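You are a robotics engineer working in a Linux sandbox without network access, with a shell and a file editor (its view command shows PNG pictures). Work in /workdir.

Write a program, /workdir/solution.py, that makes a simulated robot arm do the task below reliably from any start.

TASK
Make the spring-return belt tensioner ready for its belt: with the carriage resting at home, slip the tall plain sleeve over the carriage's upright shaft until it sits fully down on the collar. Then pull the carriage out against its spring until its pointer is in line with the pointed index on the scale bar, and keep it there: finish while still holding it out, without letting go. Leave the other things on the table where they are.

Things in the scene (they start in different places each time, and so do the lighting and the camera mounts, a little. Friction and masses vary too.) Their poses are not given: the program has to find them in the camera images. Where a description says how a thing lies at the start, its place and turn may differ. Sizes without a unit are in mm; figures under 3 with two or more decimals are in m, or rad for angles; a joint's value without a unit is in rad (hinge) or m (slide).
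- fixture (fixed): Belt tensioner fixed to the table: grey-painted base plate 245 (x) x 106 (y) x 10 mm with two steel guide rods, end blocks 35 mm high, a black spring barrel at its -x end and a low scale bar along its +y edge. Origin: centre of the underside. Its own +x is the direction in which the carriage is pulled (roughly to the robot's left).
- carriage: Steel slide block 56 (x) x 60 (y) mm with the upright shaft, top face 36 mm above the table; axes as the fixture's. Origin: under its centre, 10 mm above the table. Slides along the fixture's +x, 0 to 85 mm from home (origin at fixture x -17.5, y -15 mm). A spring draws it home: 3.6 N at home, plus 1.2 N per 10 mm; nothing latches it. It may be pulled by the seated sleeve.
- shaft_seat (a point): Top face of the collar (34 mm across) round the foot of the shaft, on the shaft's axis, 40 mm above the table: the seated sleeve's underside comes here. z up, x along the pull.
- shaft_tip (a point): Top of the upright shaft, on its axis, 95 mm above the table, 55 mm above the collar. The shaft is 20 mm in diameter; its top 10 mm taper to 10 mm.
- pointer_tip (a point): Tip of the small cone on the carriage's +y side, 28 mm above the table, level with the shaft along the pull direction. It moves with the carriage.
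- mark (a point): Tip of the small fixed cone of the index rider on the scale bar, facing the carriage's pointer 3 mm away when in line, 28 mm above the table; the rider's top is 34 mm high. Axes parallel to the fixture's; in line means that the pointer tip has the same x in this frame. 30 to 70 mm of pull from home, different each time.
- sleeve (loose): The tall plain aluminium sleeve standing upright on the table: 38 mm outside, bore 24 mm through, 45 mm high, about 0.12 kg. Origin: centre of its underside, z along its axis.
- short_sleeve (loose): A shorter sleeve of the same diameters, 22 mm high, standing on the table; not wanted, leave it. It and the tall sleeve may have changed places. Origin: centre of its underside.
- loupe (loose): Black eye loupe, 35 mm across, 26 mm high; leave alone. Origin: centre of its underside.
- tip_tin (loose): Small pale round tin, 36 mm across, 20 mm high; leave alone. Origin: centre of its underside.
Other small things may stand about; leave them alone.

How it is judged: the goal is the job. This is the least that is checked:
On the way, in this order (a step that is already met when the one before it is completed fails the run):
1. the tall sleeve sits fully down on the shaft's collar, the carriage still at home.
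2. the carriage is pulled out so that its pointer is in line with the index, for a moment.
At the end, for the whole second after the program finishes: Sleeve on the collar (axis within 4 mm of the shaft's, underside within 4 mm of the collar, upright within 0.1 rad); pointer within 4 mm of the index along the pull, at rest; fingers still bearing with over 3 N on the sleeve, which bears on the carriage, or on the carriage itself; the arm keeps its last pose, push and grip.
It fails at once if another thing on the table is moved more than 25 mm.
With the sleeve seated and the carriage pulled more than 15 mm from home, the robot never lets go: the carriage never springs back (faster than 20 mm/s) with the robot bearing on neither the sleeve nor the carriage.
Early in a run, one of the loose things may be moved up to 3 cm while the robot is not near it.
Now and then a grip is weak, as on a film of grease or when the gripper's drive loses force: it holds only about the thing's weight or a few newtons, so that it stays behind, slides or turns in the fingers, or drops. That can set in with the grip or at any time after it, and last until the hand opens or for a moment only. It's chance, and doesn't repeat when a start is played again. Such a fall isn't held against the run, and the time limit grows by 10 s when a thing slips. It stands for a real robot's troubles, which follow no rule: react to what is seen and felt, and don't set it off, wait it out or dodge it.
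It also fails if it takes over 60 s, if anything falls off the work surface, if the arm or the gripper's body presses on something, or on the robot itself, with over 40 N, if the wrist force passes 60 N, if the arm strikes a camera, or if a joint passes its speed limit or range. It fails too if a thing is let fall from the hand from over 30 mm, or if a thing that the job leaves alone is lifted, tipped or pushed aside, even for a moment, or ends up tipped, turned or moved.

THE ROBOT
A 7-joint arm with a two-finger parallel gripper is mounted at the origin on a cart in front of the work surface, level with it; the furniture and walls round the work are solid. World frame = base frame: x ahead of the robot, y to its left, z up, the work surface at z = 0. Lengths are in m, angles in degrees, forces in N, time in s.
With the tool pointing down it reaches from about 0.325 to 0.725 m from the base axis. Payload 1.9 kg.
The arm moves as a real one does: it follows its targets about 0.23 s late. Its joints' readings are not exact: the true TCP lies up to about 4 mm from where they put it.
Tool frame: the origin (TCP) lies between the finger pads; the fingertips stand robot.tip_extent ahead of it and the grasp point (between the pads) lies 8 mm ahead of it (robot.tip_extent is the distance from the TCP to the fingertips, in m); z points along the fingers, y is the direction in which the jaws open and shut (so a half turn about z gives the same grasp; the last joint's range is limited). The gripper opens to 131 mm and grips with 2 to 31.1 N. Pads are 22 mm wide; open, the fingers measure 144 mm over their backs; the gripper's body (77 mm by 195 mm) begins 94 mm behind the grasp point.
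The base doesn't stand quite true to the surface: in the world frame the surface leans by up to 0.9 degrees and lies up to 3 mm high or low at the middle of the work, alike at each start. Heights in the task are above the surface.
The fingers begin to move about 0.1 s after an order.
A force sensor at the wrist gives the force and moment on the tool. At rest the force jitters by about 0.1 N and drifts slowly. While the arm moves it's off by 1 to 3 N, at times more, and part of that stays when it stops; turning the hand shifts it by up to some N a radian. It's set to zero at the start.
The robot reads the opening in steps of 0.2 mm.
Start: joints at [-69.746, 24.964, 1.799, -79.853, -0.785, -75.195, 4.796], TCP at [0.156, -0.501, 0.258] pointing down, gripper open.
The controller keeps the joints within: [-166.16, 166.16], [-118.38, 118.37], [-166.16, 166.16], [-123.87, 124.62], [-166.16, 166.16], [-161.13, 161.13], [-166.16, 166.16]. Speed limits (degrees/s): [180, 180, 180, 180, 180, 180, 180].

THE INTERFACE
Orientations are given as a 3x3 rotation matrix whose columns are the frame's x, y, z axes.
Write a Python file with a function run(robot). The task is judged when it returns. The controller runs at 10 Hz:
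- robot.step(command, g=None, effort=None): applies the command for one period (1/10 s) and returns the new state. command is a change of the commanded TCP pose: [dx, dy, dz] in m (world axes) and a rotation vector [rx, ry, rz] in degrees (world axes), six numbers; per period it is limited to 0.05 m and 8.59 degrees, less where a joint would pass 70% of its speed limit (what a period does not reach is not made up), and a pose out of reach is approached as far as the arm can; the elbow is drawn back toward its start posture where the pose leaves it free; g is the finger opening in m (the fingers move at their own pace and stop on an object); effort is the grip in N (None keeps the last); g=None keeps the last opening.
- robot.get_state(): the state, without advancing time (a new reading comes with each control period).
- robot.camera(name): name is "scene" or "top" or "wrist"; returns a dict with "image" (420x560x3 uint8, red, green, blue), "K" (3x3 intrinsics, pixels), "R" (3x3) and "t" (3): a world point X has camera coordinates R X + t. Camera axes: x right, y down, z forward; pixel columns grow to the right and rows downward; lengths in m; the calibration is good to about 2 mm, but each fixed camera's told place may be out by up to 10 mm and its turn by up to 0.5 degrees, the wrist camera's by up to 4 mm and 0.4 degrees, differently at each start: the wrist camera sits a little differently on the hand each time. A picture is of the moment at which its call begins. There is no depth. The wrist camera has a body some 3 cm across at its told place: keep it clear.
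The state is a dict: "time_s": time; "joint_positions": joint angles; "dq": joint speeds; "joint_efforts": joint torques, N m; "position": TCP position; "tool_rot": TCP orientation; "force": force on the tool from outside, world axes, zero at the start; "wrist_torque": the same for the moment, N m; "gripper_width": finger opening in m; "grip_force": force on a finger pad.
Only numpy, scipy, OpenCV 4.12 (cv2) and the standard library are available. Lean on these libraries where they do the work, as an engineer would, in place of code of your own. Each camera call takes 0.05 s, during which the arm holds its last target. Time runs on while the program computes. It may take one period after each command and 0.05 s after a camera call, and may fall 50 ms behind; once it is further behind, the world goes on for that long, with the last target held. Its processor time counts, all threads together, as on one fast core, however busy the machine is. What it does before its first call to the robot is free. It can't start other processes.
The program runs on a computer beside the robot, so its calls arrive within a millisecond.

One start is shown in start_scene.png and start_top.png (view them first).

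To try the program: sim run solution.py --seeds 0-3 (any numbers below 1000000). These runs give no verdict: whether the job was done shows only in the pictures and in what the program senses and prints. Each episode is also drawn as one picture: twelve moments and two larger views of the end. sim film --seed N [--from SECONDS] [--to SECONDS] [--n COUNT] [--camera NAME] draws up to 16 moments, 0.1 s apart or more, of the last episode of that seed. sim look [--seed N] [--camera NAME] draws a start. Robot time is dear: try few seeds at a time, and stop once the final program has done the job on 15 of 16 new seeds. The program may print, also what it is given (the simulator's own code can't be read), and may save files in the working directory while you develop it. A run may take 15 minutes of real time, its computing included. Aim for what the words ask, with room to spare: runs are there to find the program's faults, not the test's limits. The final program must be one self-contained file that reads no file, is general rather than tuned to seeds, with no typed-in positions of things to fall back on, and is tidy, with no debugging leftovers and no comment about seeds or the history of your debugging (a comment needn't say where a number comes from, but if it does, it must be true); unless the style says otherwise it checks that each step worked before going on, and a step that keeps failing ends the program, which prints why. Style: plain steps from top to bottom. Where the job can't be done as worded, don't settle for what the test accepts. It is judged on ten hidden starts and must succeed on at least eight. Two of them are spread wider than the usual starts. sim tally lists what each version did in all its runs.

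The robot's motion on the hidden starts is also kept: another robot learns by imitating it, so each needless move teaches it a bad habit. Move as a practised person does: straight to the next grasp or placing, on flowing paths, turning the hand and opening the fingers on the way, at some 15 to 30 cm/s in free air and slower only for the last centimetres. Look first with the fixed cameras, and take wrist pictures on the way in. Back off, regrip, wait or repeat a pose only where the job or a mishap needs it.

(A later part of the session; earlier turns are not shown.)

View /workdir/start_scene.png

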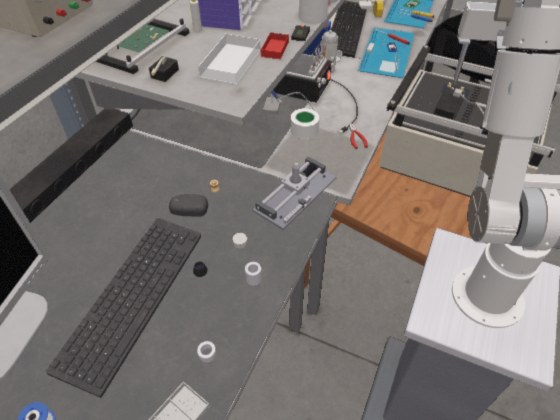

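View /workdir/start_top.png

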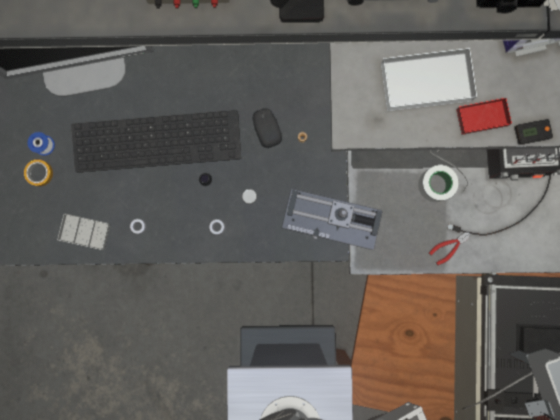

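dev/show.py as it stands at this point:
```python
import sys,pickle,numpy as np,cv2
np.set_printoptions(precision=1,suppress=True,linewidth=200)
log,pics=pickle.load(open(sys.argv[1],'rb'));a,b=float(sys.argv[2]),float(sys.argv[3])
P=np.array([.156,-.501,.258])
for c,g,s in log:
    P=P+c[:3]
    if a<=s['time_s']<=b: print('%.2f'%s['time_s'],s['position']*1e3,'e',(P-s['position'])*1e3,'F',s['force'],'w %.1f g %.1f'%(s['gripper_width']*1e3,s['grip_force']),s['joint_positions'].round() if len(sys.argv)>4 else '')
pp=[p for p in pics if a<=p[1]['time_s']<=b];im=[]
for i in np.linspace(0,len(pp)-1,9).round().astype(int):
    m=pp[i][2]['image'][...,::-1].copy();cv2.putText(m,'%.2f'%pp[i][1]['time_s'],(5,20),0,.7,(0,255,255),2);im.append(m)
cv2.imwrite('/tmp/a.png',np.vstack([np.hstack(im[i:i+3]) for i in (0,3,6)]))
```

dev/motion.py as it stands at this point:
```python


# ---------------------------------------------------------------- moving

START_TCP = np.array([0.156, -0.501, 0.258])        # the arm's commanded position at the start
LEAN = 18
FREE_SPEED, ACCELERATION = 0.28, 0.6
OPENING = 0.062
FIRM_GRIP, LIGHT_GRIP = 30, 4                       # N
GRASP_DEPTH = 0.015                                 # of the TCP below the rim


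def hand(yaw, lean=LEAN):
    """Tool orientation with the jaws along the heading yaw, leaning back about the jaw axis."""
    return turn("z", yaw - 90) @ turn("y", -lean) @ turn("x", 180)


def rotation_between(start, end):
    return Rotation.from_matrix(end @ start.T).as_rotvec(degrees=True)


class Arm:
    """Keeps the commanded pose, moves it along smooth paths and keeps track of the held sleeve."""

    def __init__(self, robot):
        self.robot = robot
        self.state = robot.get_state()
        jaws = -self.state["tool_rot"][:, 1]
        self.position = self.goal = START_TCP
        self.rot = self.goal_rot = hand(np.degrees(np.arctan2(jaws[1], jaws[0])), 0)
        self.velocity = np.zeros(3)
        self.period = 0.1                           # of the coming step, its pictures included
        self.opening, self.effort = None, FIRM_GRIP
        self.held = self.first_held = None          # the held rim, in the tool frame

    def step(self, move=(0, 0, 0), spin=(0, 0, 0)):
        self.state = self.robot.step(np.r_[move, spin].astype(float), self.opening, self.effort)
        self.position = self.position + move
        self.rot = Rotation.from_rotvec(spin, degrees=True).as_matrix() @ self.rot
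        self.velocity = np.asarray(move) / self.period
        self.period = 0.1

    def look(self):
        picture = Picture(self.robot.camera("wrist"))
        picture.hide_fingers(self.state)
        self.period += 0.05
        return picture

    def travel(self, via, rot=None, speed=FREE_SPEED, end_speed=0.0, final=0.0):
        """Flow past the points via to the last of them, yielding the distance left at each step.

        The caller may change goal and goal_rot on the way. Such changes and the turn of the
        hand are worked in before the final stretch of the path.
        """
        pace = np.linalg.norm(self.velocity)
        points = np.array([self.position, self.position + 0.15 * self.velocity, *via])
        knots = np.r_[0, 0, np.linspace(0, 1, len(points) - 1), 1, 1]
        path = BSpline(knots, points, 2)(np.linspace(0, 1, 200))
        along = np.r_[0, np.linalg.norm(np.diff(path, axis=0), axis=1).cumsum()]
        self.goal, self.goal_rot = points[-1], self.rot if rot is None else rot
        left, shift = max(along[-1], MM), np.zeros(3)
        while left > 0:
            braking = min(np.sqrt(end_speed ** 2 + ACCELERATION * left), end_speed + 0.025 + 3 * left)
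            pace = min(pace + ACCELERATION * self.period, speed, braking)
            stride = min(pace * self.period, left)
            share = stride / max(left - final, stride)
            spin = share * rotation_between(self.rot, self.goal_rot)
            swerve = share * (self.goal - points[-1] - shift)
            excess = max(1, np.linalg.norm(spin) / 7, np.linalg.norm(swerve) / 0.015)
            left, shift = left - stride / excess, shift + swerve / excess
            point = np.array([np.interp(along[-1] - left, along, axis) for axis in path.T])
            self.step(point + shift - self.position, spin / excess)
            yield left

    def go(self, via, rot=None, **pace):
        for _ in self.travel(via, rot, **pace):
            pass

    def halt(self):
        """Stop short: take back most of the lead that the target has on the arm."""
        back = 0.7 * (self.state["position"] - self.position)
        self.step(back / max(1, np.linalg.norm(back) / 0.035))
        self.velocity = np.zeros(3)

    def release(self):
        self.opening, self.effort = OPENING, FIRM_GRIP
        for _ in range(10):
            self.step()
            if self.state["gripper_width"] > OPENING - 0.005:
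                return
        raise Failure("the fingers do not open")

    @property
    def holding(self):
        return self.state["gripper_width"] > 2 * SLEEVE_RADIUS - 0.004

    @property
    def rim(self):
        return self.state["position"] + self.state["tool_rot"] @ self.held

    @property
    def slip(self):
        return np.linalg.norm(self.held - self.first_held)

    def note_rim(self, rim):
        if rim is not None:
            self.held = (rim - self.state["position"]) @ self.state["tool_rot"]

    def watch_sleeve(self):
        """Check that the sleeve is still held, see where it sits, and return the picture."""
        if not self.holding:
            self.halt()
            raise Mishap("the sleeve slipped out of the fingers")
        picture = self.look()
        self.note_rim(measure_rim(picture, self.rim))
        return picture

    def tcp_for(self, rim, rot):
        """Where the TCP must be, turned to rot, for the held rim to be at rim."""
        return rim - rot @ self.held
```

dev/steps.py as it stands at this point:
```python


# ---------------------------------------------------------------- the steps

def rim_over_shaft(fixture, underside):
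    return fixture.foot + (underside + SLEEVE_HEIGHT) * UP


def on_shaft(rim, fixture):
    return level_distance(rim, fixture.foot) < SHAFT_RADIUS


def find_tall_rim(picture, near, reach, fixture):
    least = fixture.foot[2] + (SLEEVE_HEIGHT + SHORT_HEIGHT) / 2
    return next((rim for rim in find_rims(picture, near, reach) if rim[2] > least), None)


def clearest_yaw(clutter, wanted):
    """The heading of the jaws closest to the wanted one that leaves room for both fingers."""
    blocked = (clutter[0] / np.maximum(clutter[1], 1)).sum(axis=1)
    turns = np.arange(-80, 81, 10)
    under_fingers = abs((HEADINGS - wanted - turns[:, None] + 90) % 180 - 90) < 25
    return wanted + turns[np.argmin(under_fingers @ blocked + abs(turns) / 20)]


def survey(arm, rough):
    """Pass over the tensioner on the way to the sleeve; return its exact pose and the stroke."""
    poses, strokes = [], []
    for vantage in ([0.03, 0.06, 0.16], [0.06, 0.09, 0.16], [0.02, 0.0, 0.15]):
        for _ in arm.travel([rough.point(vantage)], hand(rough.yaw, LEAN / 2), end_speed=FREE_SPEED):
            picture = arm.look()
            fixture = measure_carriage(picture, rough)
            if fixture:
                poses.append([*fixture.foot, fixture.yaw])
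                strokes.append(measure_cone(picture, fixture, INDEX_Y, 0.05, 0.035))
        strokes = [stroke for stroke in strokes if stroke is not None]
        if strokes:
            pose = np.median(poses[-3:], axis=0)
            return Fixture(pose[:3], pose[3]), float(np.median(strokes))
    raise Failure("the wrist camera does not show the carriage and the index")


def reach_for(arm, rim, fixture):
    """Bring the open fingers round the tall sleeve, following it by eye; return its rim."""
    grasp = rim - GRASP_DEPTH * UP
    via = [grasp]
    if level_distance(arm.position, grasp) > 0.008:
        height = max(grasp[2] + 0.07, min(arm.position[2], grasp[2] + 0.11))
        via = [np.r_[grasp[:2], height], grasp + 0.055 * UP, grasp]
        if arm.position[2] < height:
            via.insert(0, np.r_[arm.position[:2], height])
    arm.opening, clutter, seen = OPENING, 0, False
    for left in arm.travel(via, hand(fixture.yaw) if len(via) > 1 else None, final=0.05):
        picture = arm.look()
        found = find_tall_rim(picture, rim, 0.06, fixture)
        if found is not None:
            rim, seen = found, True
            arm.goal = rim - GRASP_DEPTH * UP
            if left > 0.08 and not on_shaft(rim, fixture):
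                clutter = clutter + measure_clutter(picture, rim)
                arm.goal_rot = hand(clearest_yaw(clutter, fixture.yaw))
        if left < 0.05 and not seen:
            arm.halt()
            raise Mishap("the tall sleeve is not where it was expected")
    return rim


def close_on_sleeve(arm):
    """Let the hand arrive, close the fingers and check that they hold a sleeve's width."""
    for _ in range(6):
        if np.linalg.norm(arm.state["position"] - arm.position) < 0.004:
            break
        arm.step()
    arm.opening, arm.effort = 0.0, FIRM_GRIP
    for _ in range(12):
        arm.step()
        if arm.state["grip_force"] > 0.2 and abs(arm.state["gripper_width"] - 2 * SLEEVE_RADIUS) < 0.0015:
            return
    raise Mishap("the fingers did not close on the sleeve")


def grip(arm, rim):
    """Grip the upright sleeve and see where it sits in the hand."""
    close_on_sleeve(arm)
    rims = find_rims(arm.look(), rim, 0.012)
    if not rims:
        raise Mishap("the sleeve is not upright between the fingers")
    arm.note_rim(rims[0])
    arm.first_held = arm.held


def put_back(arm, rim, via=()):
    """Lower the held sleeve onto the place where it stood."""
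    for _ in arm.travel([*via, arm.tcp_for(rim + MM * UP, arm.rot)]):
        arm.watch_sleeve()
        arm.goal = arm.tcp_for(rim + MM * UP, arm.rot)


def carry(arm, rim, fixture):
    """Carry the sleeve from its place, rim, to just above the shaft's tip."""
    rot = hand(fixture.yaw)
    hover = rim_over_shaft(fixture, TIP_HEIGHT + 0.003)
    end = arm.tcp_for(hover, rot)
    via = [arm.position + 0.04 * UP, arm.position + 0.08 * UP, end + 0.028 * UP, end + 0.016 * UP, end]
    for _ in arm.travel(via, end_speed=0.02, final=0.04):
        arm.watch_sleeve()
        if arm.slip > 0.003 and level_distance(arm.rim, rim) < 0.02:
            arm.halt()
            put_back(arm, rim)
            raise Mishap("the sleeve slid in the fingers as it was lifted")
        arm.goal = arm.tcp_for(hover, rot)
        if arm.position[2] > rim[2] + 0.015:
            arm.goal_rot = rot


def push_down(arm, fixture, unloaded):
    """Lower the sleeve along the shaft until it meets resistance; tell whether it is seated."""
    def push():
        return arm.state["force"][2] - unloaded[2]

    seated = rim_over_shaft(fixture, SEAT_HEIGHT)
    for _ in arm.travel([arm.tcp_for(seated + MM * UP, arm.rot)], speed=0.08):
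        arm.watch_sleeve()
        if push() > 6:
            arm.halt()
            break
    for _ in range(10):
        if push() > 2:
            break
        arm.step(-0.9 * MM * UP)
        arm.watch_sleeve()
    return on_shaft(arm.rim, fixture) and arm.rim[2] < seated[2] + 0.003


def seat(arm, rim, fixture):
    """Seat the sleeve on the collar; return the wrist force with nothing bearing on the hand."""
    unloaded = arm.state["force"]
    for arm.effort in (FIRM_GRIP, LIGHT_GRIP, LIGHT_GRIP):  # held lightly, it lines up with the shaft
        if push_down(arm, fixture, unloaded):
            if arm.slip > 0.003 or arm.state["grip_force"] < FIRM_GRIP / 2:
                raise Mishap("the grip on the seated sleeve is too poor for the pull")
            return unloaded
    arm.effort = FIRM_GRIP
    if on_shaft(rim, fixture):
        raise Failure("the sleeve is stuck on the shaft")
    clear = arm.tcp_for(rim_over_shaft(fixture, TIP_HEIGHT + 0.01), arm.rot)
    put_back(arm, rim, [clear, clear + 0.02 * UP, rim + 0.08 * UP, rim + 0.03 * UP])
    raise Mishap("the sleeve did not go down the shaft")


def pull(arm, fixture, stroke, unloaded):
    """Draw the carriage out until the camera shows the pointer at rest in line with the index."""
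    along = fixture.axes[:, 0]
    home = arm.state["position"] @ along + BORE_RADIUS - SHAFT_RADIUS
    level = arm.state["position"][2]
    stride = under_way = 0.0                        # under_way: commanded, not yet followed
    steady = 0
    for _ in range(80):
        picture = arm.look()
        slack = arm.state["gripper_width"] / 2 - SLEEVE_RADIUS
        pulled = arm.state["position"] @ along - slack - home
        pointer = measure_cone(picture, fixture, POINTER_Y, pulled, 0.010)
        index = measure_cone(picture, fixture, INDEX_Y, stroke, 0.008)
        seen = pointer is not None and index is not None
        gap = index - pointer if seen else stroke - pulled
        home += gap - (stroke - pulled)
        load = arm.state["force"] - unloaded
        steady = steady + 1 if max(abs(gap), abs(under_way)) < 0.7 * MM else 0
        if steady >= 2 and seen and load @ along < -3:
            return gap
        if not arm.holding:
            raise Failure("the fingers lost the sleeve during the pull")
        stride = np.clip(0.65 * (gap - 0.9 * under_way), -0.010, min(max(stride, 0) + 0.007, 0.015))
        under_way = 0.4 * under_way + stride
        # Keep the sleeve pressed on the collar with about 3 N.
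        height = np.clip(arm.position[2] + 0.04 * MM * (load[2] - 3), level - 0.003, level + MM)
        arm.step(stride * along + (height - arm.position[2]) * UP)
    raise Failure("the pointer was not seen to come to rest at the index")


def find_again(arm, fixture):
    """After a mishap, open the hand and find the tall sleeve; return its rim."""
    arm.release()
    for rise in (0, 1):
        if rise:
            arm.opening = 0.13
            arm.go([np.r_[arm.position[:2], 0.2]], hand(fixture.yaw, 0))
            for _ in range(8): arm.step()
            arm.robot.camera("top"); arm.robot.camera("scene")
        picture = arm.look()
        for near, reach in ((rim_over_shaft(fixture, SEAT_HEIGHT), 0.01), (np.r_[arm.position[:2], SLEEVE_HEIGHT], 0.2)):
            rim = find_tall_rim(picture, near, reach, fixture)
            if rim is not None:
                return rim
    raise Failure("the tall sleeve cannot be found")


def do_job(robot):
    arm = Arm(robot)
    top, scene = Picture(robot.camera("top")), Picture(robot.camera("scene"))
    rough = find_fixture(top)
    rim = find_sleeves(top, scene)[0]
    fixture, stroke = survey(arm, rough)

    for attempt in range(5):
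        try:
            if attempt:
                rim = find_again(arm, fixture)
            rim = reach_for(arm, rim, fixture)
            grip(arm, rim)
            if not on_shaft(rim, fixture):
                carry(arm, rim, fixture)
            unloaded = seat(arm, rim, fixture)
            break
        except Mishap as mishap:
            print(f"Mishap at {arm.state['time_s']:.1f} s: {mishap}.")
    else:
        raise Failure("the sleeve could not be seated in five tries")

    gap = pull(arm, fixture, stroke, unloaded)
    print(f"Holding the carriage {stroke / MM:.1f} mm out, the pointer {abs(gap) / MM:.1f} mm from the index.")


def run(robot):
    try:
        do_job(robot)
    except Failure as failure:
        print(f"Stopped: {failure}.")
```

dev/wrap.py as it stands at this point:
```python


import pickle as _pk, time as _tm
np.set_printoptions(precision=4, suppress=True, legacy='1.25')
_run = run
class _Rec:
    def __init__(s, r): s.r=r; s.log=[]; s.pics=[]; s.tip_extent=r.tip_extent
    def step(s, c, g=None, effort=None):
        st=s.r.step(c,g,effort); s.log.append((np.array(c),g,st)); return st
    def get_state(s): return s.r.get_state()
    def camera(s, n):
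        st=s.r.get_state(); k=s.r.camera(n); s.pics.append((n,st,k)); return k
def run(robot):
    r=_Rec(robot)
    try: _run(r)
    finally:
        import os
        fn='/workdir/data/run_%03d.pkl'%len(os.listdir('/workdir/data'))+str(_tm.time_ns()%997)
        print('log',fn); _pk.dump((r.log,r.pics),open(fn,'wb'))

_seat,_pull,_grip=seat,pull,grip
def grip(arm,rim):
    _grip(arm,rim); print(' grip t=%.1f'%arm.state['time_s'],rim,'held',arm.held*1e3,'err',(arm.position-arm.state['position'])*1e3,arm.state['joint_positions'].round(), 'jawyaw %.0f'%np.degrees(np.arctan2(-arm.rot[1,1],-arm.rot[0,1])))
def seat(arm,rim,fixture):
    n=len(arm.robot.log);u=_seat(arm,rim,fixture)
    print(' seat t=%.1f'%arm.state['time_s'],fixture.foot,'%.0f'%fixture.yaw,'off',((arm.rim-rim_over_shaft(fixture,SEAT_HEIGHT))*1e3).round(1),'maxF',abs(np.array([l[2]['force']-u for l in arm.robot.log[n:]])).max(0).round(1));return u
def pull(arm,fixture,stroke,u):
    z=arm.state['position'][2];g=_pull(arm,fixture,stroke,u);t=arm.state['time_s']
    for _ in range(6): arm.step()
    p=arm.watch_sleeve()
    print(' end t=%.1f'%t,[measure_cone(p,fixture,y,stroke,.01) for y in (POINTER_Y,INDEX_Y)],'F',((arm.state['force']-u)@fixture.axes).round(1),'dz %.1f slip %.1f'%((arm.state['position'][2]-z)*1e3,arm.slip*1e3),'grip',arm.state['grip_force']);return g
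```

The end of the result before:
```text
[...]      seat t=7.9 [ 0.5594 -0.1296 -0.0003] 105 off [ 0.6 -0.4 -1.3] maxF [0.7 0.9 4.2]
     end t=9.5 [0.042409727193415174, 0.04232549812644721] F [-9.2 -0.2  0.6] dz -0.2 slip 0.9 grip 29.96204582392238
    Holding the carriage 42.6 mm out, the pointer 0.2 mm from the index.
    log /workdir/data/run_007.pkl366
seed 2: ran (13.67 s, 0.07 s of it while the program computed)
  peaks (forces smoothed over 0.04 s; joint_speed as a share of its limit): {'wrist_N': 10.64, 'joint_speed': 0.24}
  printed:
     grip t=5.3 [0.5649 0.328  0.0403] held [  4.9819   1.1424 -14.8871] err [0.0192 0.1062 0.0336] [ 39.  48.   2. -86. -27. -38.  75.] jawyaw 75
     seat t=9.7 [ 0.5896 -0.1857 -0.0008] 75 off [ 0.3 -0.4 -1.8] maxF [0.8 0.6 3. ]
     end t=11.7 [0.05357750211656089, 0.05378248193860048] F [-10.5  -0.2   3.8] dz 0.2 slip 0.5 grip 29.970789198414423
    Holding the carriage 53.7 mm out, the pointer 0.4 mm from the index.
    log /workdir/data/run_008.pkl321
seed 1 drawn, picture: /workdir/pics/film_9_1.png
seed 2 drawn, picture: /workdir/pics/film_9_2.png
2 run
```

```bash
cd /workdir; sim run dev/try.py --seeds 3-8; python3 dev/show.py data/run_008* 7 12
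```

View /workdir/pics/film_9_2.png

```text
seed 3: ran (13.27 s, 0.07 s of it while the program computed)
  peaks (forces smoothed over 0.04 s; joint_speed as a share of its limit): {'wrist_N': 8.22, 'joint_speed': 0.37}
  printed:
     grip t=5.2 [0.6035 0.326  0.044 ] held [  4.4851   0.7831 -14.4185] err [-0.155   0.0717 -0.0799] [ 37.  52.   2. -78. -25. -43.  73.] jawyaw 72
     seat t=9.6 [ 0.5158 -0.1857  0.0014] 92 off [ 0.2 -0.4 -1.9] maxF [0.5 0.6 2.5]
     end t=11.3 [0.03360851562768219, 0.033718529026955345] F [-7.6  0.7  1.6] dz -0.0 slip 0.5 grip 29.977593674448144
    Holding the carriage 33.7 mm out, the pointer 0.2 mm from the index.
    log /workdir/data/run_011.pkl207
seed 4: ran (11.93 s, 0.13 s of it while the program computed)
  peaks (forces smoothed over 0.04 s; joint_speed as a share of its limit): {'wrist_N': 12.5, 'joint_speed': 0.26}
  printed:
     grip t=4.6 [0.5532 0.1564 0.0401] held [  4.7188   0.6689 -14.3934] err [-0.1481  0.0661 -0.0507] [  26.   40.   -0. -106.  -30.  -23.   67.] jawyaw 75
     seat t=7.9 [ 0.5472 -0.0847 -0.0036] 75 off [ 1.3 -0.6 -0.9] maxF [1.8 0.6 5.7]
     end t=9.9 [0.05419471446424722, 0.05428102089464667] F [-11.1  -0.3   3.9] dz 0.2 slip 0.5 grip 29.976321099093184
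    Holding the carriage 54.2 mm out, the pointer 0.4 mm from the index.
    log /workdir/data/run_010.pkl604
seed 5: ran (14.38 s, 0.08 s of it while the program computed)
  peaks (forces smoothed over 0.04 s; joint_speed as a share of its limit): {'wrist_N': 5.64, 'joint_speed': 0.24}
  printed:
    Mishap at 6.3 s: the fingers did not close on the sleeve.
    Mishap at 8.0 s: the fingers did not close on the sleeve.
    Mishap at 9.7 s: the fingers did not close on the sleeve.
    Mishap at 11.4 s: the fingers did not close on the sleeve.
    Mishap at 13.1 s: the fingers did not close on the sleeve.
    Stopped: the sleeve could not be seated in five tries.
    log /workdir/data/run_009.pkl295
seed 6: ran (13.39 s, 0.09 s of it while the program computed)
  peaks (forces smoothed over 0.04 s; joint_speed as a share of its limit): {'wrist_N': 12.33, 'joint_speed': 0.26}
  printed:
     grip t=5.2 [0.6064 0.2873 0.0453] held [  4.7248   1.8083 -14.2049] err [-0.0379  0.0497 -0.0777] [ 31.  48.   4. -86. -25. -34.  57.] jawyaw 85
     seat t=9.2 [ 0.5468 -0.1866  0.0024] 85 off [-0.1 -0.2 -1.4] maxF [1.2 0.4 2.1]
     end t=11.4 [0.06900700206449256, 0.0693093097168021] F [-12.3  -0.2   2.8] dz -0.1 slip 0.6 grip 29.95655688002671
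    Holding the carriage 69.5 mm out, the pointer 0.5 mm from the index.
    log /workdir/data/run_012.pkl300
seed 7: ran (12.07 s, 0.07 s of it while the program computed)
  peaks (forces smoothed over 0.04 s; joint_speed as a share of its limit): {'wrist_N': 10.37, 'joint_speed': 0.26}
  printed:
     grip t=4.8 [0.5567 0.2458 0.0431] held [  4.7822  -0.4285 -14.1498] err [-0.0278  0.2889 -0.2565] [ 32.  43.   2. -99. -29. -28.  67.] jawyaw 80
     seat t=8.2 [ 0.5713 -0.0764 -0.0002] 80 off [ 0.4 -0.4 -0.7] maxF [0.7 0.7 3.7]
     end t=10.1 [0.04203149601828774, 0.042175152609241214] F [-8.6 -0.4  3.9] dz 0.1 slip 0.2 grip 29.97598068926891
    Holding the carriage 42.0 mm out, the pointer 0.3 mm from the index.
    log /workdir/data/run_013.pkl299
seed 8: ran (12.16 s, 0.06 s of it while the program computed)
  peaks (forces smoothed over 0.04 s; joint_speed as a share of its limit): {'wrist_N': 11.82, 'joint_speed': 0.23}
  printed:
     grip t=4.9 [0.6164 0.2404 0.0429] held [  5.1253  -0.8063 -14.9098] err [-0.0133  0.3837  0.0004] [ 22.  45.   8. -92. -23. -28.  36.] jawyaw 99
     seat t=8.0 [ 0.555   0.0007 -0.0007] 99 off [ 0.6 -0.2 -0.7] maxF [0.7 1.2 4.2]
     end t=10.2 [0.0646565089058131, 0.06481253663264216] F [-10.6   0.8   3.5] dz -0.2 slip 0.3 grip 29.94853952052381
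    Holding the carriage 64.6 mm out, the pointer 0.4 mm from the index.
    log /workdir/data/run_014.pkl537
seed 3 drawn, picture: /workdir/pics/film_15_3.png
seed 4 drawn, picture: /workdir/pics/film_15_4.png
seed 5 drawn, picture: /workdir/pics/film_15_5.png
seed 6 drawn, picture: /workdir/pics/film_15_6.png
seed 7 drawn, picture: /workdir/pics/film_15_7.png
seed 8 drawn, picture: /workdir/pics/film_15_8.png
6 run
7.12 [582.3   4.4 138.6] e [  1.6 -68.    3.6] F [ 1.3 -0.3 -0.6] w 37.8 g 30.0 
7.27 [583.6 -37.3 141.8] e [  2.3 -68.    3.9] F [-0.1 -1.5 -0. ] w 37.8 g 30.0 
7.42 [585.6 -79.  145.6] e [  2.1 -63.4   2.6] F [ 0.1 -1.3 -1.6] w 37.8 g 30.0 
7.57 [ 587.5 -118.4  149.4] e [  1.7 -53.7   0.3] F [ 0.3 -0.5 -0.6] w 37.8 g 30.0 
7.72 [ 588.7 -152.3  151.3] e [  1.1 -32.5 -11.8] F [-0.  -0.8 -1.7] w 37.8 g 30.0 
7.87 [ 588.8 -174.2  146.5] e [  1.  -10.5 -19.7] F [-1.1 -0.4 -1.1] w 37.8 g 30.0 
8.02 [ 589.8 -180.8  135.1] e [-0.1 -3.8 -8.2] F [-0.1  0.  -1.2] w 37.8 g 30.0 
8.17 [ 590.4 -183.1  129.2] e [ -0.6  -1.6 -14.4] F [-0.  -0.3 -1. ] w 37.8 g 30.0 
8.32 [ 590.  -184.8  120.8] e [ -0.2   0.1 -18. ] F [-0.2  0.2 -1.4] w 37.8 g 30.0 
8.47 [ 589.9 -184.8  109.4] e [ -0.1   0.  -18.6] F [ 0.7 -0.3 -1.2] w 37.8 g 30.0 
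8.62 [ 589.9 -184.8   97.6] e [ -0.    0.1 -18.8] F [-0.4 -0.2 -2. ] w 37.8 g 30.0 
8.77 [ 589.9 -184.8   85.8] e [ -0.    0.1 -14.5] F [-0.1  0.  -1.9] w 37.8 g 30.0 
8.92 [ 589.8 -184.9   76.3] e [ 0.   0.1 -5.9] F [-0.1 -0.  -1.6] w 37.8 g 30.0 
9.07 [ 590.  -184.9   72. ] e [-0.1  0.2 -2.5] F [ 0.1 -0.2 -1.2] w 37.8 g 30.0 
9.22 [ 590.1 -185.    70.2] e [-0.2  0.3 -1.7] F [ 0.   0.2 -1.5] w 37.8 g 30.0 
9.37 [ 589.8 -185.    68.9] e [ 0.1  0.2 -1.2] F [-0.1  0.3 -1.3] w 37.8 g 30.0 
9.52 [ 589.5 -184.9   67.6] e [ 0.4  0.1 -0.8] F [-0.5  0.  -0.5] w 37.8 g 30.0 
9.67 [ 590.2 -185.2   67.6] e [-0.3  0.4 -1.7] F [-0.6  0.6  1.8] w 37.8 g 30.0 
9.87 [ 591.  -185.5   67.5] e [ 0.6  7.6 -1.7] F [-1.6  0.8  5.9] w 37.8 g 30.0 
10.02 [ 591.8 -184.3   67.6] e [ 3.4 19.8 -1.5] F [-1.2 -1.2  5.2] w 37.8 g 30.0 
10.17 [ 592.4 -179.    67.6] e [ 6.7 29.  -1.4] F [-2.2 -5.   5.2] w 37.8 g 30.0 
10.32 [ 595.4 -166.9   67.6] e [ 7.4 31.5 -1.3] F [-2.4 -5.7  4.4] w 37.8 g 30.0 
10.47 [ 598.6 -154.6   67.6] e [ 6.8 28.8 -1.2] F [-3.4 -7.1  4.5] w 37.8 g 30.0 
10.62 [ 601.3 -143.9   67.7] e [ 5.1 22.1 -1.1] F [-2.8 -8.2  4. ] w 37.8 g 30.0 
10.77 [ 603.  -137.4   67.7] e [ 4.  17.8 -1.1] F [-2.8 -9.2  3.8] w 37.8 g 30.0 
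10.92 [ 603.9 -134.    67.7] e [ 3.3 15.  -1. ] F [-2.9 -9.7  3.9] w 37.8 g 30.0 
11.07 [ 604.2 -132.3   67.7] e [ 3.  13.8 -0.9] F [ -2.8 -10.    3.2] w 37.8 g 30.0 
11.22 [ 604.4 -131.6   67.7] e [ 2.9 13.3 -0.8] F [-2.6 -9.7  2.9] w 37.8 g 30.0 
11.37 [ 604.5 -131.2   67.7] e [ 2.9 13.2 -0.8] F [ -2.2 -10.2   2.7] w 37.8 g 30.0 
11.52 [ 604.6 -131.    67.7] e [ 2.9 13.1 -0.8] F [ -2.2 -10.2   2.4] w 37.8 g 30.0 
11.67 [ 604.5 -130.8   67.7] e [ 3.  13.  -0.8] F [ -2.5 -10.2   2.6] w 37.8 g 30.0 
11.82 [ 604.6 -130.6   67.7] e [ 2.9 12.9 -0.8] F [ -2.4 -10.3   2.6] w 37.8 g 30.0 
11.92 [ 604.6 -130.6   67.7] e [ 2.9 12.8 -0.8] F [ -2.6 -10.    2.6] w 37.8 g 30.0
```

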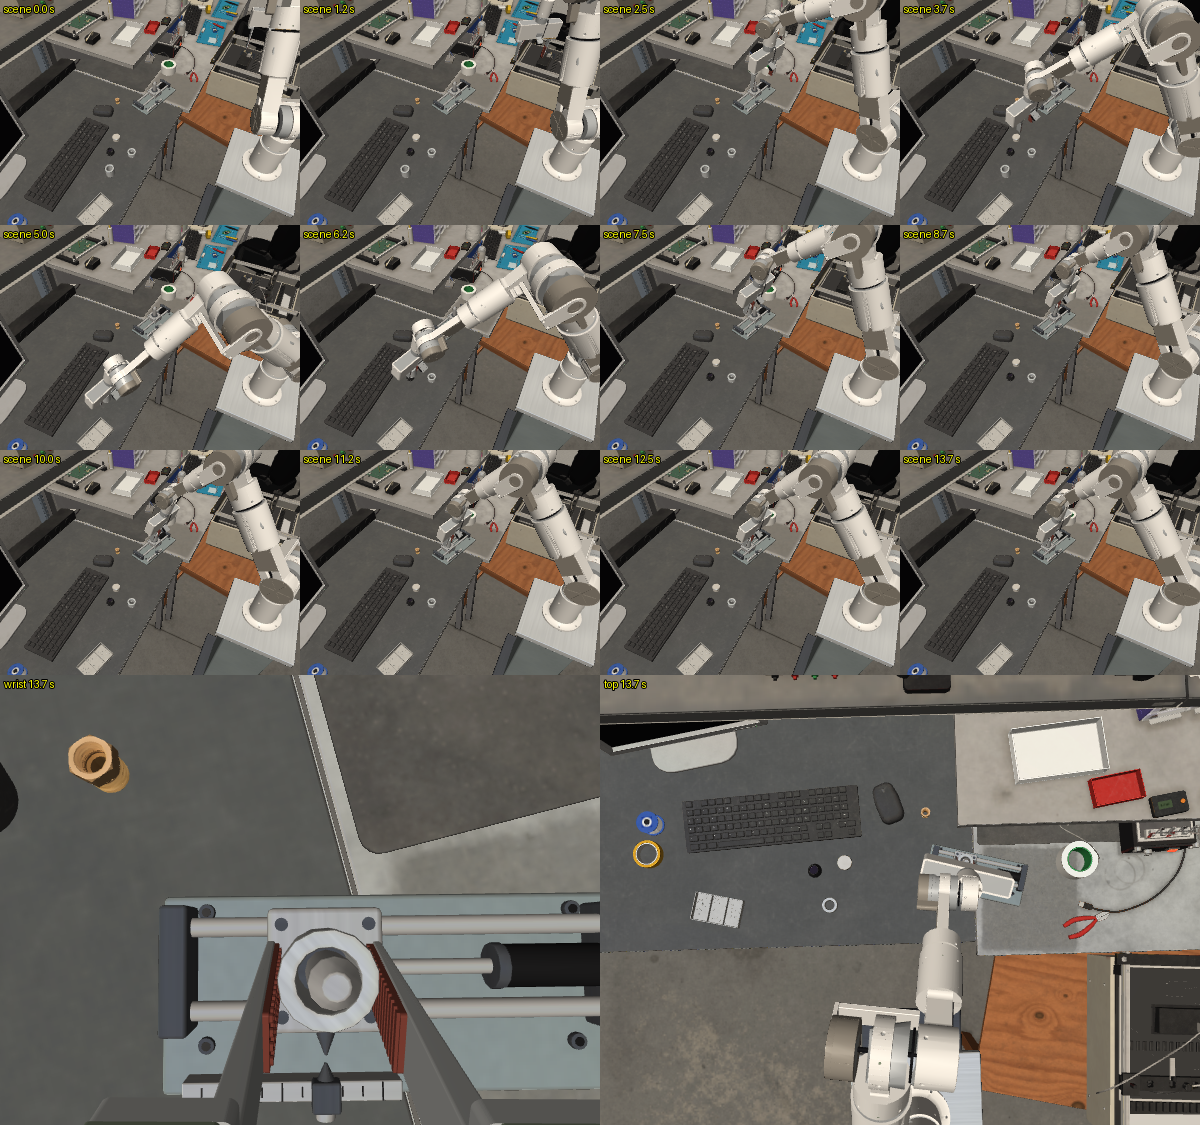

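```bash
cd /workdir; python3 dev/show.py data/run_009* 4.2 8.1 j
```

View /tmp/a.png

```text
4.33 [498.3 358.6 118.7] e [-11.5  28.6 -44.4] F [-0.2  0.8  0.9] w 62.0 g 0.0 [ 36.  35.  15. -93. -30. -48.  75.]
4.48 [491.  379.2  91.6] e [ -4.9   7.3 -43.1] F [-0.9  0.6 -0.8] w 62.0 g 0.0 [ 40.  38.  13. -93. -32. -45.  79.]
4.63 [487.  385.1  63.8] e [ -0.8   1.4 -29.7] F [ 0.2 -0.  -1.2] w 62.0 g 0.0 [ 42.  40.  10. -94. -34. -41.  82.]
4.78 [485.8 386.1  43.6] e [  0.4   0.3 -17.4] F [-1.3 -0.7 -0.5] w 62.0 g 0.0 [ 43.  43.   9. -94. -35. -39.  84.]
4.93 [486.1 386.2  32.1] e [ 0.1  0.3 -7.5] F [-0.9 -0.1 -0.5] w 62.0 g 0.0 [ 44.  44.   7. -94. -35. -37.  84.]
5.08 [486.1 385.9  26.7] e [ 0.1  0.5 -2.2] F [-0.3  0.2 -0.3] w 62.0 g 0.0 [ 45.  44.   7. -94. -35. -36.  84.]
5.18 [486.  385.7  25.2] e [ 0.2  0.7 -0.6] F [-0.3 -0.4  0.2] w 62.0 g 0.0 [ 45.  45.   6. -94. -34. -36.  84.]
5.28 [486.2 386.   24.8] e [-0.   0.4 -0.2] F [-0.2 -0.4  0. ] w 48.7 g 0.0 [ 45.  45.   6. -94. -34. -36.  84.]
5.38 [486.3 386.3  24.7] e [-0.1  0.1 -0.1] F [-0.2 -0.2 -0.1] w 36.3 g 30.0 [ 46.  45.   5. -94. -33. -36.  84.]
5.48 [486.3 386.3  24.7] e [-0.1  0.1 -0.1] F [-0.9 -0.7  1.4] w 36.3 g 30.0 [ 46.  45.   5. -94. -33. -36.  83.]
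5.58 [486.4 386.3  24.7] e [-0.2  0.1 -0.1] F [-0.7 -0.3  1.9] w 36.3 g 30.0 [ 46.  45.   4. -94. -32. -36.  83.]
5.68 [486.5 386.3  24.7] e [-0.3  0.1 -0.1] F [-0.9 -0.6  2.7] w 36.3 g 30.0 [ 47.  45.   4. -94. -32. -35.  82.]
5.78 [486.6 386.3  24.7] e [-0.3  0.1 -0.1] F [-1.1 -0.8  3.3] w 36.3 g 30.0 [ 47.  45.   3. -93. -31. -35.  82.]
5.88 [486.6 386.4  24.7] e [-0.4  0.1 -0.1] F [-1.1 -0.6  3.8] w 36.3 g 30.0 [ 47.  45.   3. -93. -31. -35.  82.]
5.98 [486.6 386.4  24.7] e [-0.4  0.1 -0.1] F [-1.4 -0.6  4.4] w 36.3 g 30.0 [ 48.  45.   2. -93. -30. -35.  81.]
6.08 [486.6 386.3  24.7] e [-0.4  0.1 -0.1] F [-1.4 -0.7  4.9] w 36.3 g 30.0 [ 48.  46.   2. -93. -30. -35.  81.]
6.18 [486.6 386.4  24.7] e [-0.4  0.1 -0.1] F [-1.4 -0.8  5.2] w 36.3 g 30.0 [ 48.  46.   2. -93. -29. -35.  81.]
6.28 [486.6 386.4  24.7] e [-0.4  0.  -0.1] F [-1.5 -0.7  5.4] w 36.3 g 30.0 [ 48.  46.   1. -93. -29. -35.  80.]
6.38 [486.6 386.4  24.7] e [-0.4  0.  -0.1] F [-1.4 -1.   5.3] w 36.3 g 30.0 [ 49.  46.   1. -93. -28. -35.  80.]
6.48 [485.1 385.6  22.3] e [1.1 0.9 2.3] F [-0.3 -0.7 -0.6] w 49.4 g 0.0 [ 49.  46.   1. -93. -28. -35.  80.]
6.58 [485.6 385.8  22.9] e [0.6 0.6 1.6] F [-0.1 -0.3  0.1] w 60.3 g 0.0 [ 49.  46.   0. -93. -28. -35.  79.]
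6.73 [485.9 386.   23.5] e [ 0.1 -1.2  1.3] F [-0.3 -0.6 -0.2] w 61.9 g 0.0 [ 49.  46.  -0. -92. -27. -35.  79.]
6.88 [486.1 385.4  24. ] e [-0.1 -0.5  0.9] F [-0.3 -0.4 -0.3] w 62.0 g 0.0 [ 50.  46.  -1. -92. -27. -35.  78.]
6.98 [486.  384.8  24.2] e [-0.1  0.   0.7] F [-0.3 -0.7 -0.5] w 48.7 g 0.0 [ 50.  46.  -1. -92. -26. -34.  78.]
7.08 [485.9 384.8  24.4] e [0.  0.1 0.5] F [-0.3 -0.4 -0.9] w 36.3 g 30.0 [ 50.  46.  -1. -92. -26. -34.  78.]
7.18 [485.9 384.7  24.4] e [0.1 0.1 0.5] F [-0.6 -0.2 -0.1] w 36.3 g 30.0 [ 50.  46.  -1. -92. -26. -34.  78.]
7.28 [485.9 384.7  24.4] e [0.1 0.1 0.5] F [-0.6 -0.6 -0.1] w 36.3 g 30.0 [ 50.  46.  -2. -92. -25. -34.  77.]
7.38 [485.9 384.7  24.4] e [0.1 0.1 0.5] F [-0.6 -0.3  0.2] w 36.3 g 30.0 [ 50.  46.  -2. -92. -25. -34.  77.]
7.48 [485.9 384.7  24.4] e [0.1 0.1 0.5] F [-0.5 -0.2  0.4] w 36.3 g 30.0 [ 51.  46.  -2. -92. -25. -34.  77.]
7.58 [485.9 384.7  24.4] e [0.  0.2 0.5] F [-0.6 -0.3  0.3] w 36.3 g 30.0 [ 51.  46.  -2. -92. -24. -34.  77.]
7.68 [486.  384.7  24.4] e [-0.   0.1  0.5] F [-0.8 -0.2  0.1] w 36.3 g 30.0 [ 51.  47.  -3. -92. -24. -34.  76.]
7.78 [486.  384.6  24.4] e [0.  0.2 0.5] F [-0.3 -0.5  0.2] w 36.3 g 30.0 [ 51.  47.  -3. -92. -24. -34.  76.]
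7.88 [486.  384.6  24.4] e [-0.   0.2  0.5] F [-0.3 -0.1  0.4] w 36.3 g 30.0 [ 51.  47.  -3. -92. -23. -34.  76.]
7.98 [486.  384.7  24.4] e [-0.   0.2  0.5] F [-0.7 -0.2  0.3] w 36.3 g 30.0 [ 51.  47.  -3. -92. -23. -34.  76.]
8.08 [486.  384.6  24.4] e [-0.   0.2  0.4] F [-0.6 -0.4  0.3] w 36.3 g 30.0 [ 52.  47.  -4. -91. -23. -34.  76.]
```

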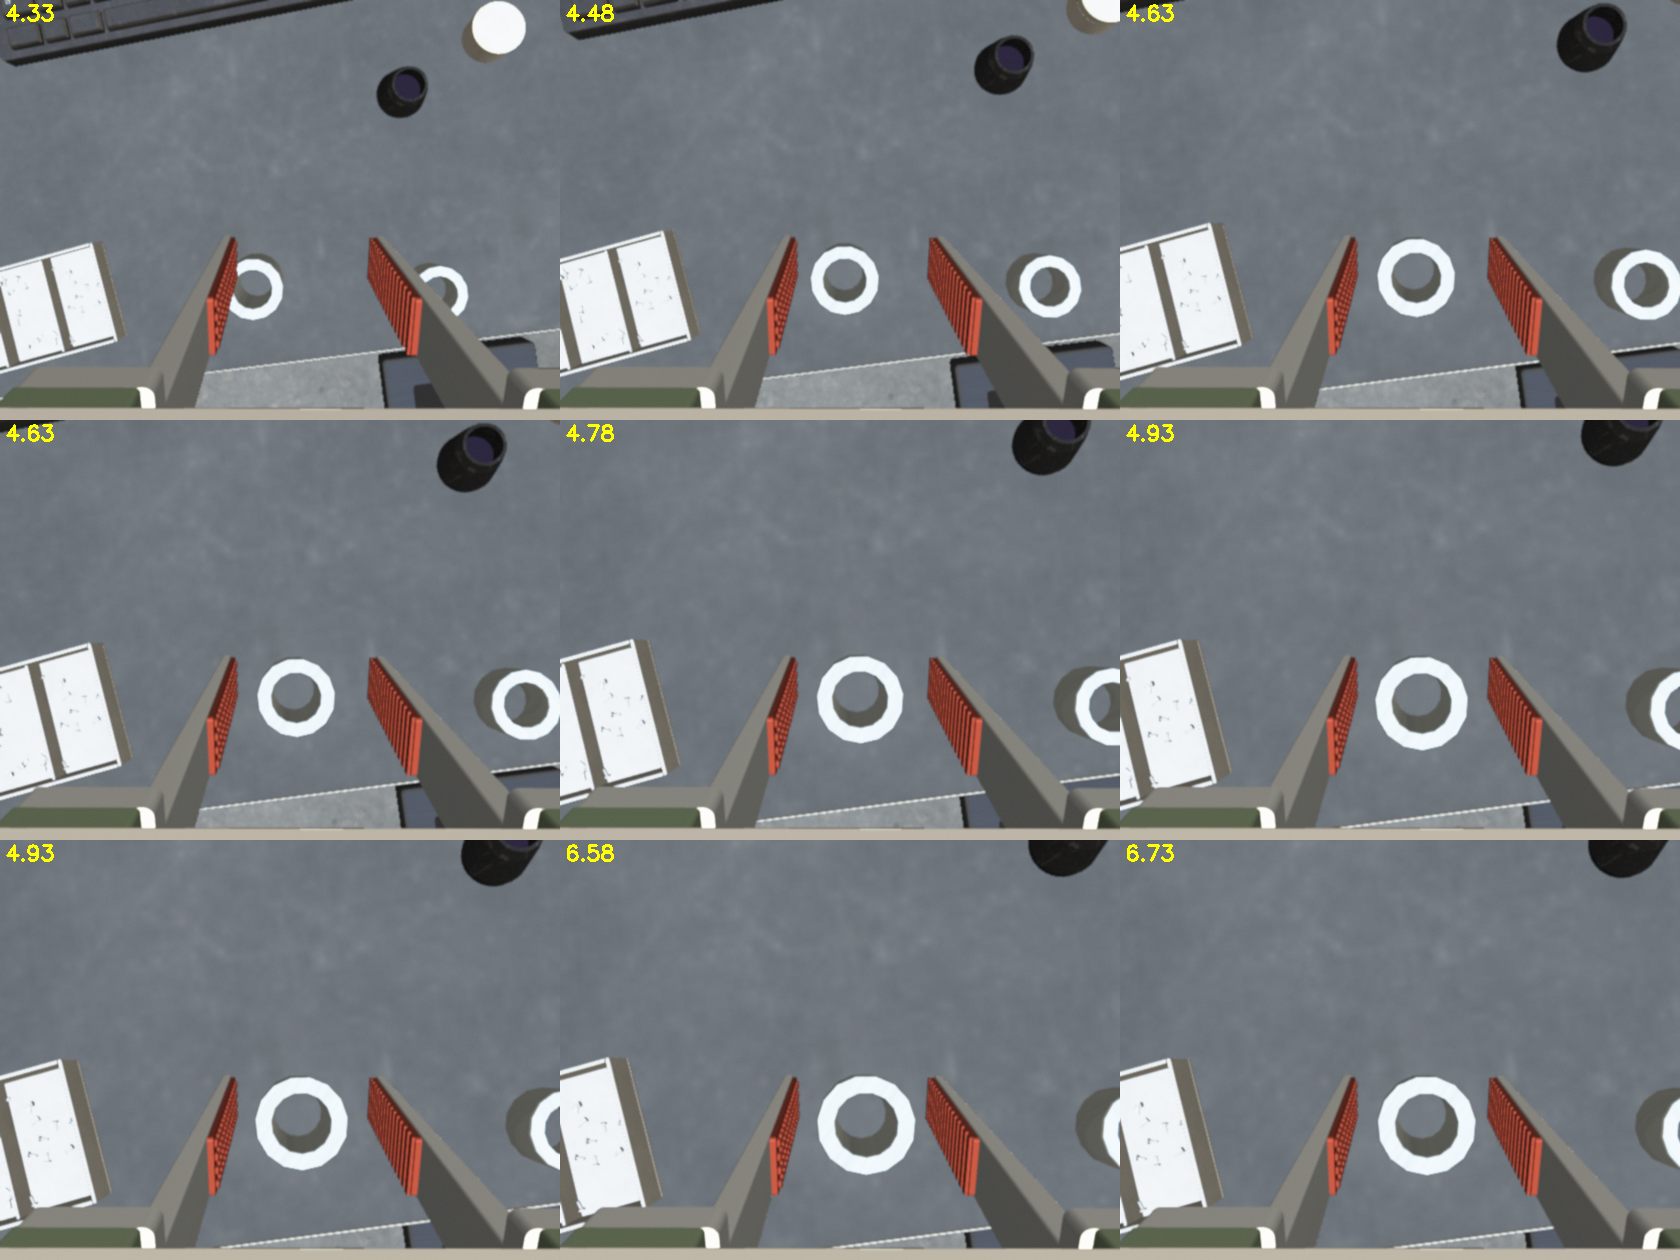

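```bash
cd /workdir; python3 - <<'E'
def sub(f,a,b):
    s=open(f).read();assert a in s,a;open(f,'w').write(s.replace(a,b))
sub('dev/motion.py','> 2 * SLEEVE_RADIUS - 0.004','> self.held_width - 0.004')
sub('dev/motion.py','in the tool frame\n','in the tool frame\n        self.held_width = None\n')
sub('dev/steps.py','''< 0.0015:
            return''','''< 0.004:
            arm.held_width = arm.state["gripper_width"]
            return''')
sub('dev/steps.py','arm.state["gripper_width"] / 2 - SLEEVE_RADIUS','(arm.state["gripper_width"] - arm.held_width) / 2')
sub('dev/wrap.py','''        st=s.r.step(c,g,effort);''','''        now=s.r.get_state()
        if s.t0 is None and now['grip_force']>5: s.t0=now['time_s']
        if s.f and s.t0 is not None and s.f[1]<=now['time_s']-s.t0<s.f[1]+s.f[2]:
            if s.f[0]=='drop' and g==0: g=0.043
            if s.f[0]=='weak':
                if g>0: s.f=None
                else: effort=2
        st=s.r.step(c,g,effort);''')
sub('dev/wrap.py','''    r=_Rec(robot)
''','''    r=_Rec(robot); r.t0=None; r.f=None
    import os
    for i,f in enumerate(eval(open('/workdir/dev/faults').read())):
        try: os.mkdir('/workdir/dev/lock/%d'%i)
        except OSError: continue
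        r.f=f; print('FAULT',f); break
''')
E
cat > dev/go.sh <<'E'
cd /workdir; sh dev/mk.sh; rm -rf dev/lock; mkdir dev/lock; chmod 777 dev/lock; echo "${2:-[]}" > dev/faults; sim run dev/try.py --seeds $1
E
sh dev/go.sh 9-12 "[('drop',0,.5),('drop',.7,.3),('drop',1.1,.3),('drop',1.6,.3)]"
```

```text
seed 9: ran (10.45 s, 0.05 s of it while the program computed)
  peaks (forces smoothed over 0.04 s; joint_speed as a share of its limit): {'wrist_N': 2.75, 'joint_speed': 0.38}
  printed:
    FAULT ('drop', 1.1, 0.3)
     grip t=5.2 [0.5567 0.2711 0.0426] held [  5.15     2.1838 -15.0218] err [-0.0351 -0.031  -0.0606] [ 32.  42.   2. -99. -21. -24.  42.] jawyaw 99
    Mishap at 7.0 s: the sleeve slipped out of the fingers.
    Stopped: the tall sleeve cannot be found.
    log /workdir/data/run_015.pkl224
seed 10: ran (15.46 s, 0.06 s of it while the program computed)
  peaks (forces smoothed over 0.04 s; joint_speed as a share of its limit): {'wrist_N': 10.29, 'joint_speed': 0.31}
  printed:
    FAULT ('drop', 0.7, 0.3)
     grip t=4.7 [0.529  0.176  0.0399] held [  5.0705  -1.8186 -14.4374] err [-0.0006  0.3666  0.0484] [  31.   40.   -3. -108.  -28.  -21.   66.] jawyaw 77
    Mishap at 5.9 s: the sleeve slid in the fingers as it was lifted.
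     grip t=7.7 [0.5159 0.1792 0.0399] held [  5.1521  -1.7983 -14.4012] err [0.3345 0.6792 0.086 ] [  37.   41.  -10. -108.  -18.  -20.   59.] jawyaw 77
     seat t=11.8 [ 0.4824 -0.2494 -0.0028] 77 off [ 0.3 -0.5 -2. ] maxF [1.3 0.9 3.6]
     end t=13.5 [0.05001780234556644, 0.04997256104648106] F [-9.2 -0.8  1.4] dz 0.1 slip 0.9 grip 29.985658586374484
    Holding the carriage 50.5 mm out, the pointer 0.4 mm from the index.
    log /workdir/data/run_017.pkl955
seed 11: ran (18.56 s, 0.06 s of it while the program computed)
  peaks (forces smoothed over 0.04 s; joint_speed as a share of its limit): {'wrist_N': 19.37, 'joint_speed': 0.3}
  printed:
    FAULT ('drop', 1.6, 0.3)
     grip t=5.3 [0.5297 0.2743 0.0393] held [  3.6882   1.693  -14.6293] err [ 0.8194  7.0778 -1.3166] [ 38.  43.  -0. -99. -29. -30.  79.] jawyaw 73
    Mishap at 6.1 s: the sleeve slid in the fingers as it was lifted.
     grip t=8.5 [0.5274 0.2664 0.0393] held [  3.4009   1.6771 -14.674 ] err [ 0.7479  7.0776 -1.3405] [ 42.  44.  -7. -98. -20. -29.  72.] jawyaw 73
    Mishap at 12.1 s: the grip on the seated sleeve is too poor for the pull.
     grip t=13.5 [ 0.4872 -0.1884  0.0806] held [  2.6088   1.4235 -13.5942] err [-2.3002 -0.2612 -1.085 ] [ -16.   30.   -2. -112.    5.  -20.   -5.] jawyaw 73
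     seat t=14.7 [ 0.4885 -0.1863 -0.0022] 73 off [ 0.2 -2.9 -2.2] maxF [4.  5.5 9. ]
     end t=16.6 [0.03428949525952339, 0.03448953919112679] F [-18.5   0.4   1. ] dz 0.2 slip 0.5 grip 29.896655951743014
    Holding the carriage 35.6 mm out, the pointer 0.4 mm from the index.
    log /workdir/data/run_018.pkl484
seed 12: ran (14.75 s, 0.05 s of it while the program computed)
  peaks (forces smoothed over 0.04 s; joint_speed as a share of its limit): {'wrist_N': 11.27, 'joint_speed': 0.21}
  printed:
    FAULT ('drop', 0, 0.5)
     grip t=5.0 [0.6006 0.3264 0.0451] held [  4.6355   0.3374 -14.437 ] err [-0.0155  0.1961  0.0716] [ 33.  49.   8. -82. -30. -41.  71.] jawyaw 78
    Mishap at 5.9 s: the sleeve slid in the fingers as it was lifted.
     grip t=7.0 [0.6014 0.3256 0.0452] held [  4.6066   0.3487 -14.2514] err [-0.039   0.0756 -0.0778] [ 36.  50.   2. -80. -24. -40.  67.] jawyaw 78
     seat t=10.6 [ 0.5701 -0.0211  0.0019] 78 off [ 0.3 -0.3 -0.9] maxF [1.1 0.4 3.1]
     end t=12.8 [0.044140636298805505, 0.044348261702805765] F [-9.   1.9  5.1] dz 0.1 slip 0.6 grip 29.96964190620929
    Holding the carriage 43.9 mm out, the pointer 0.4 mm from the index.
    log /workdir/data/run_016.pkl29
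seed 9 drawn, picture: /workdir/pics/film_19_9.png
seed 10 drawn, picture: /workdir/pics/film_19_10.png
seed 11 drawn, picture: /workdir/pics/film_19_11.png
seed 12 drawn, picture: /workdir/pics/film_19_12.png
4 run
```

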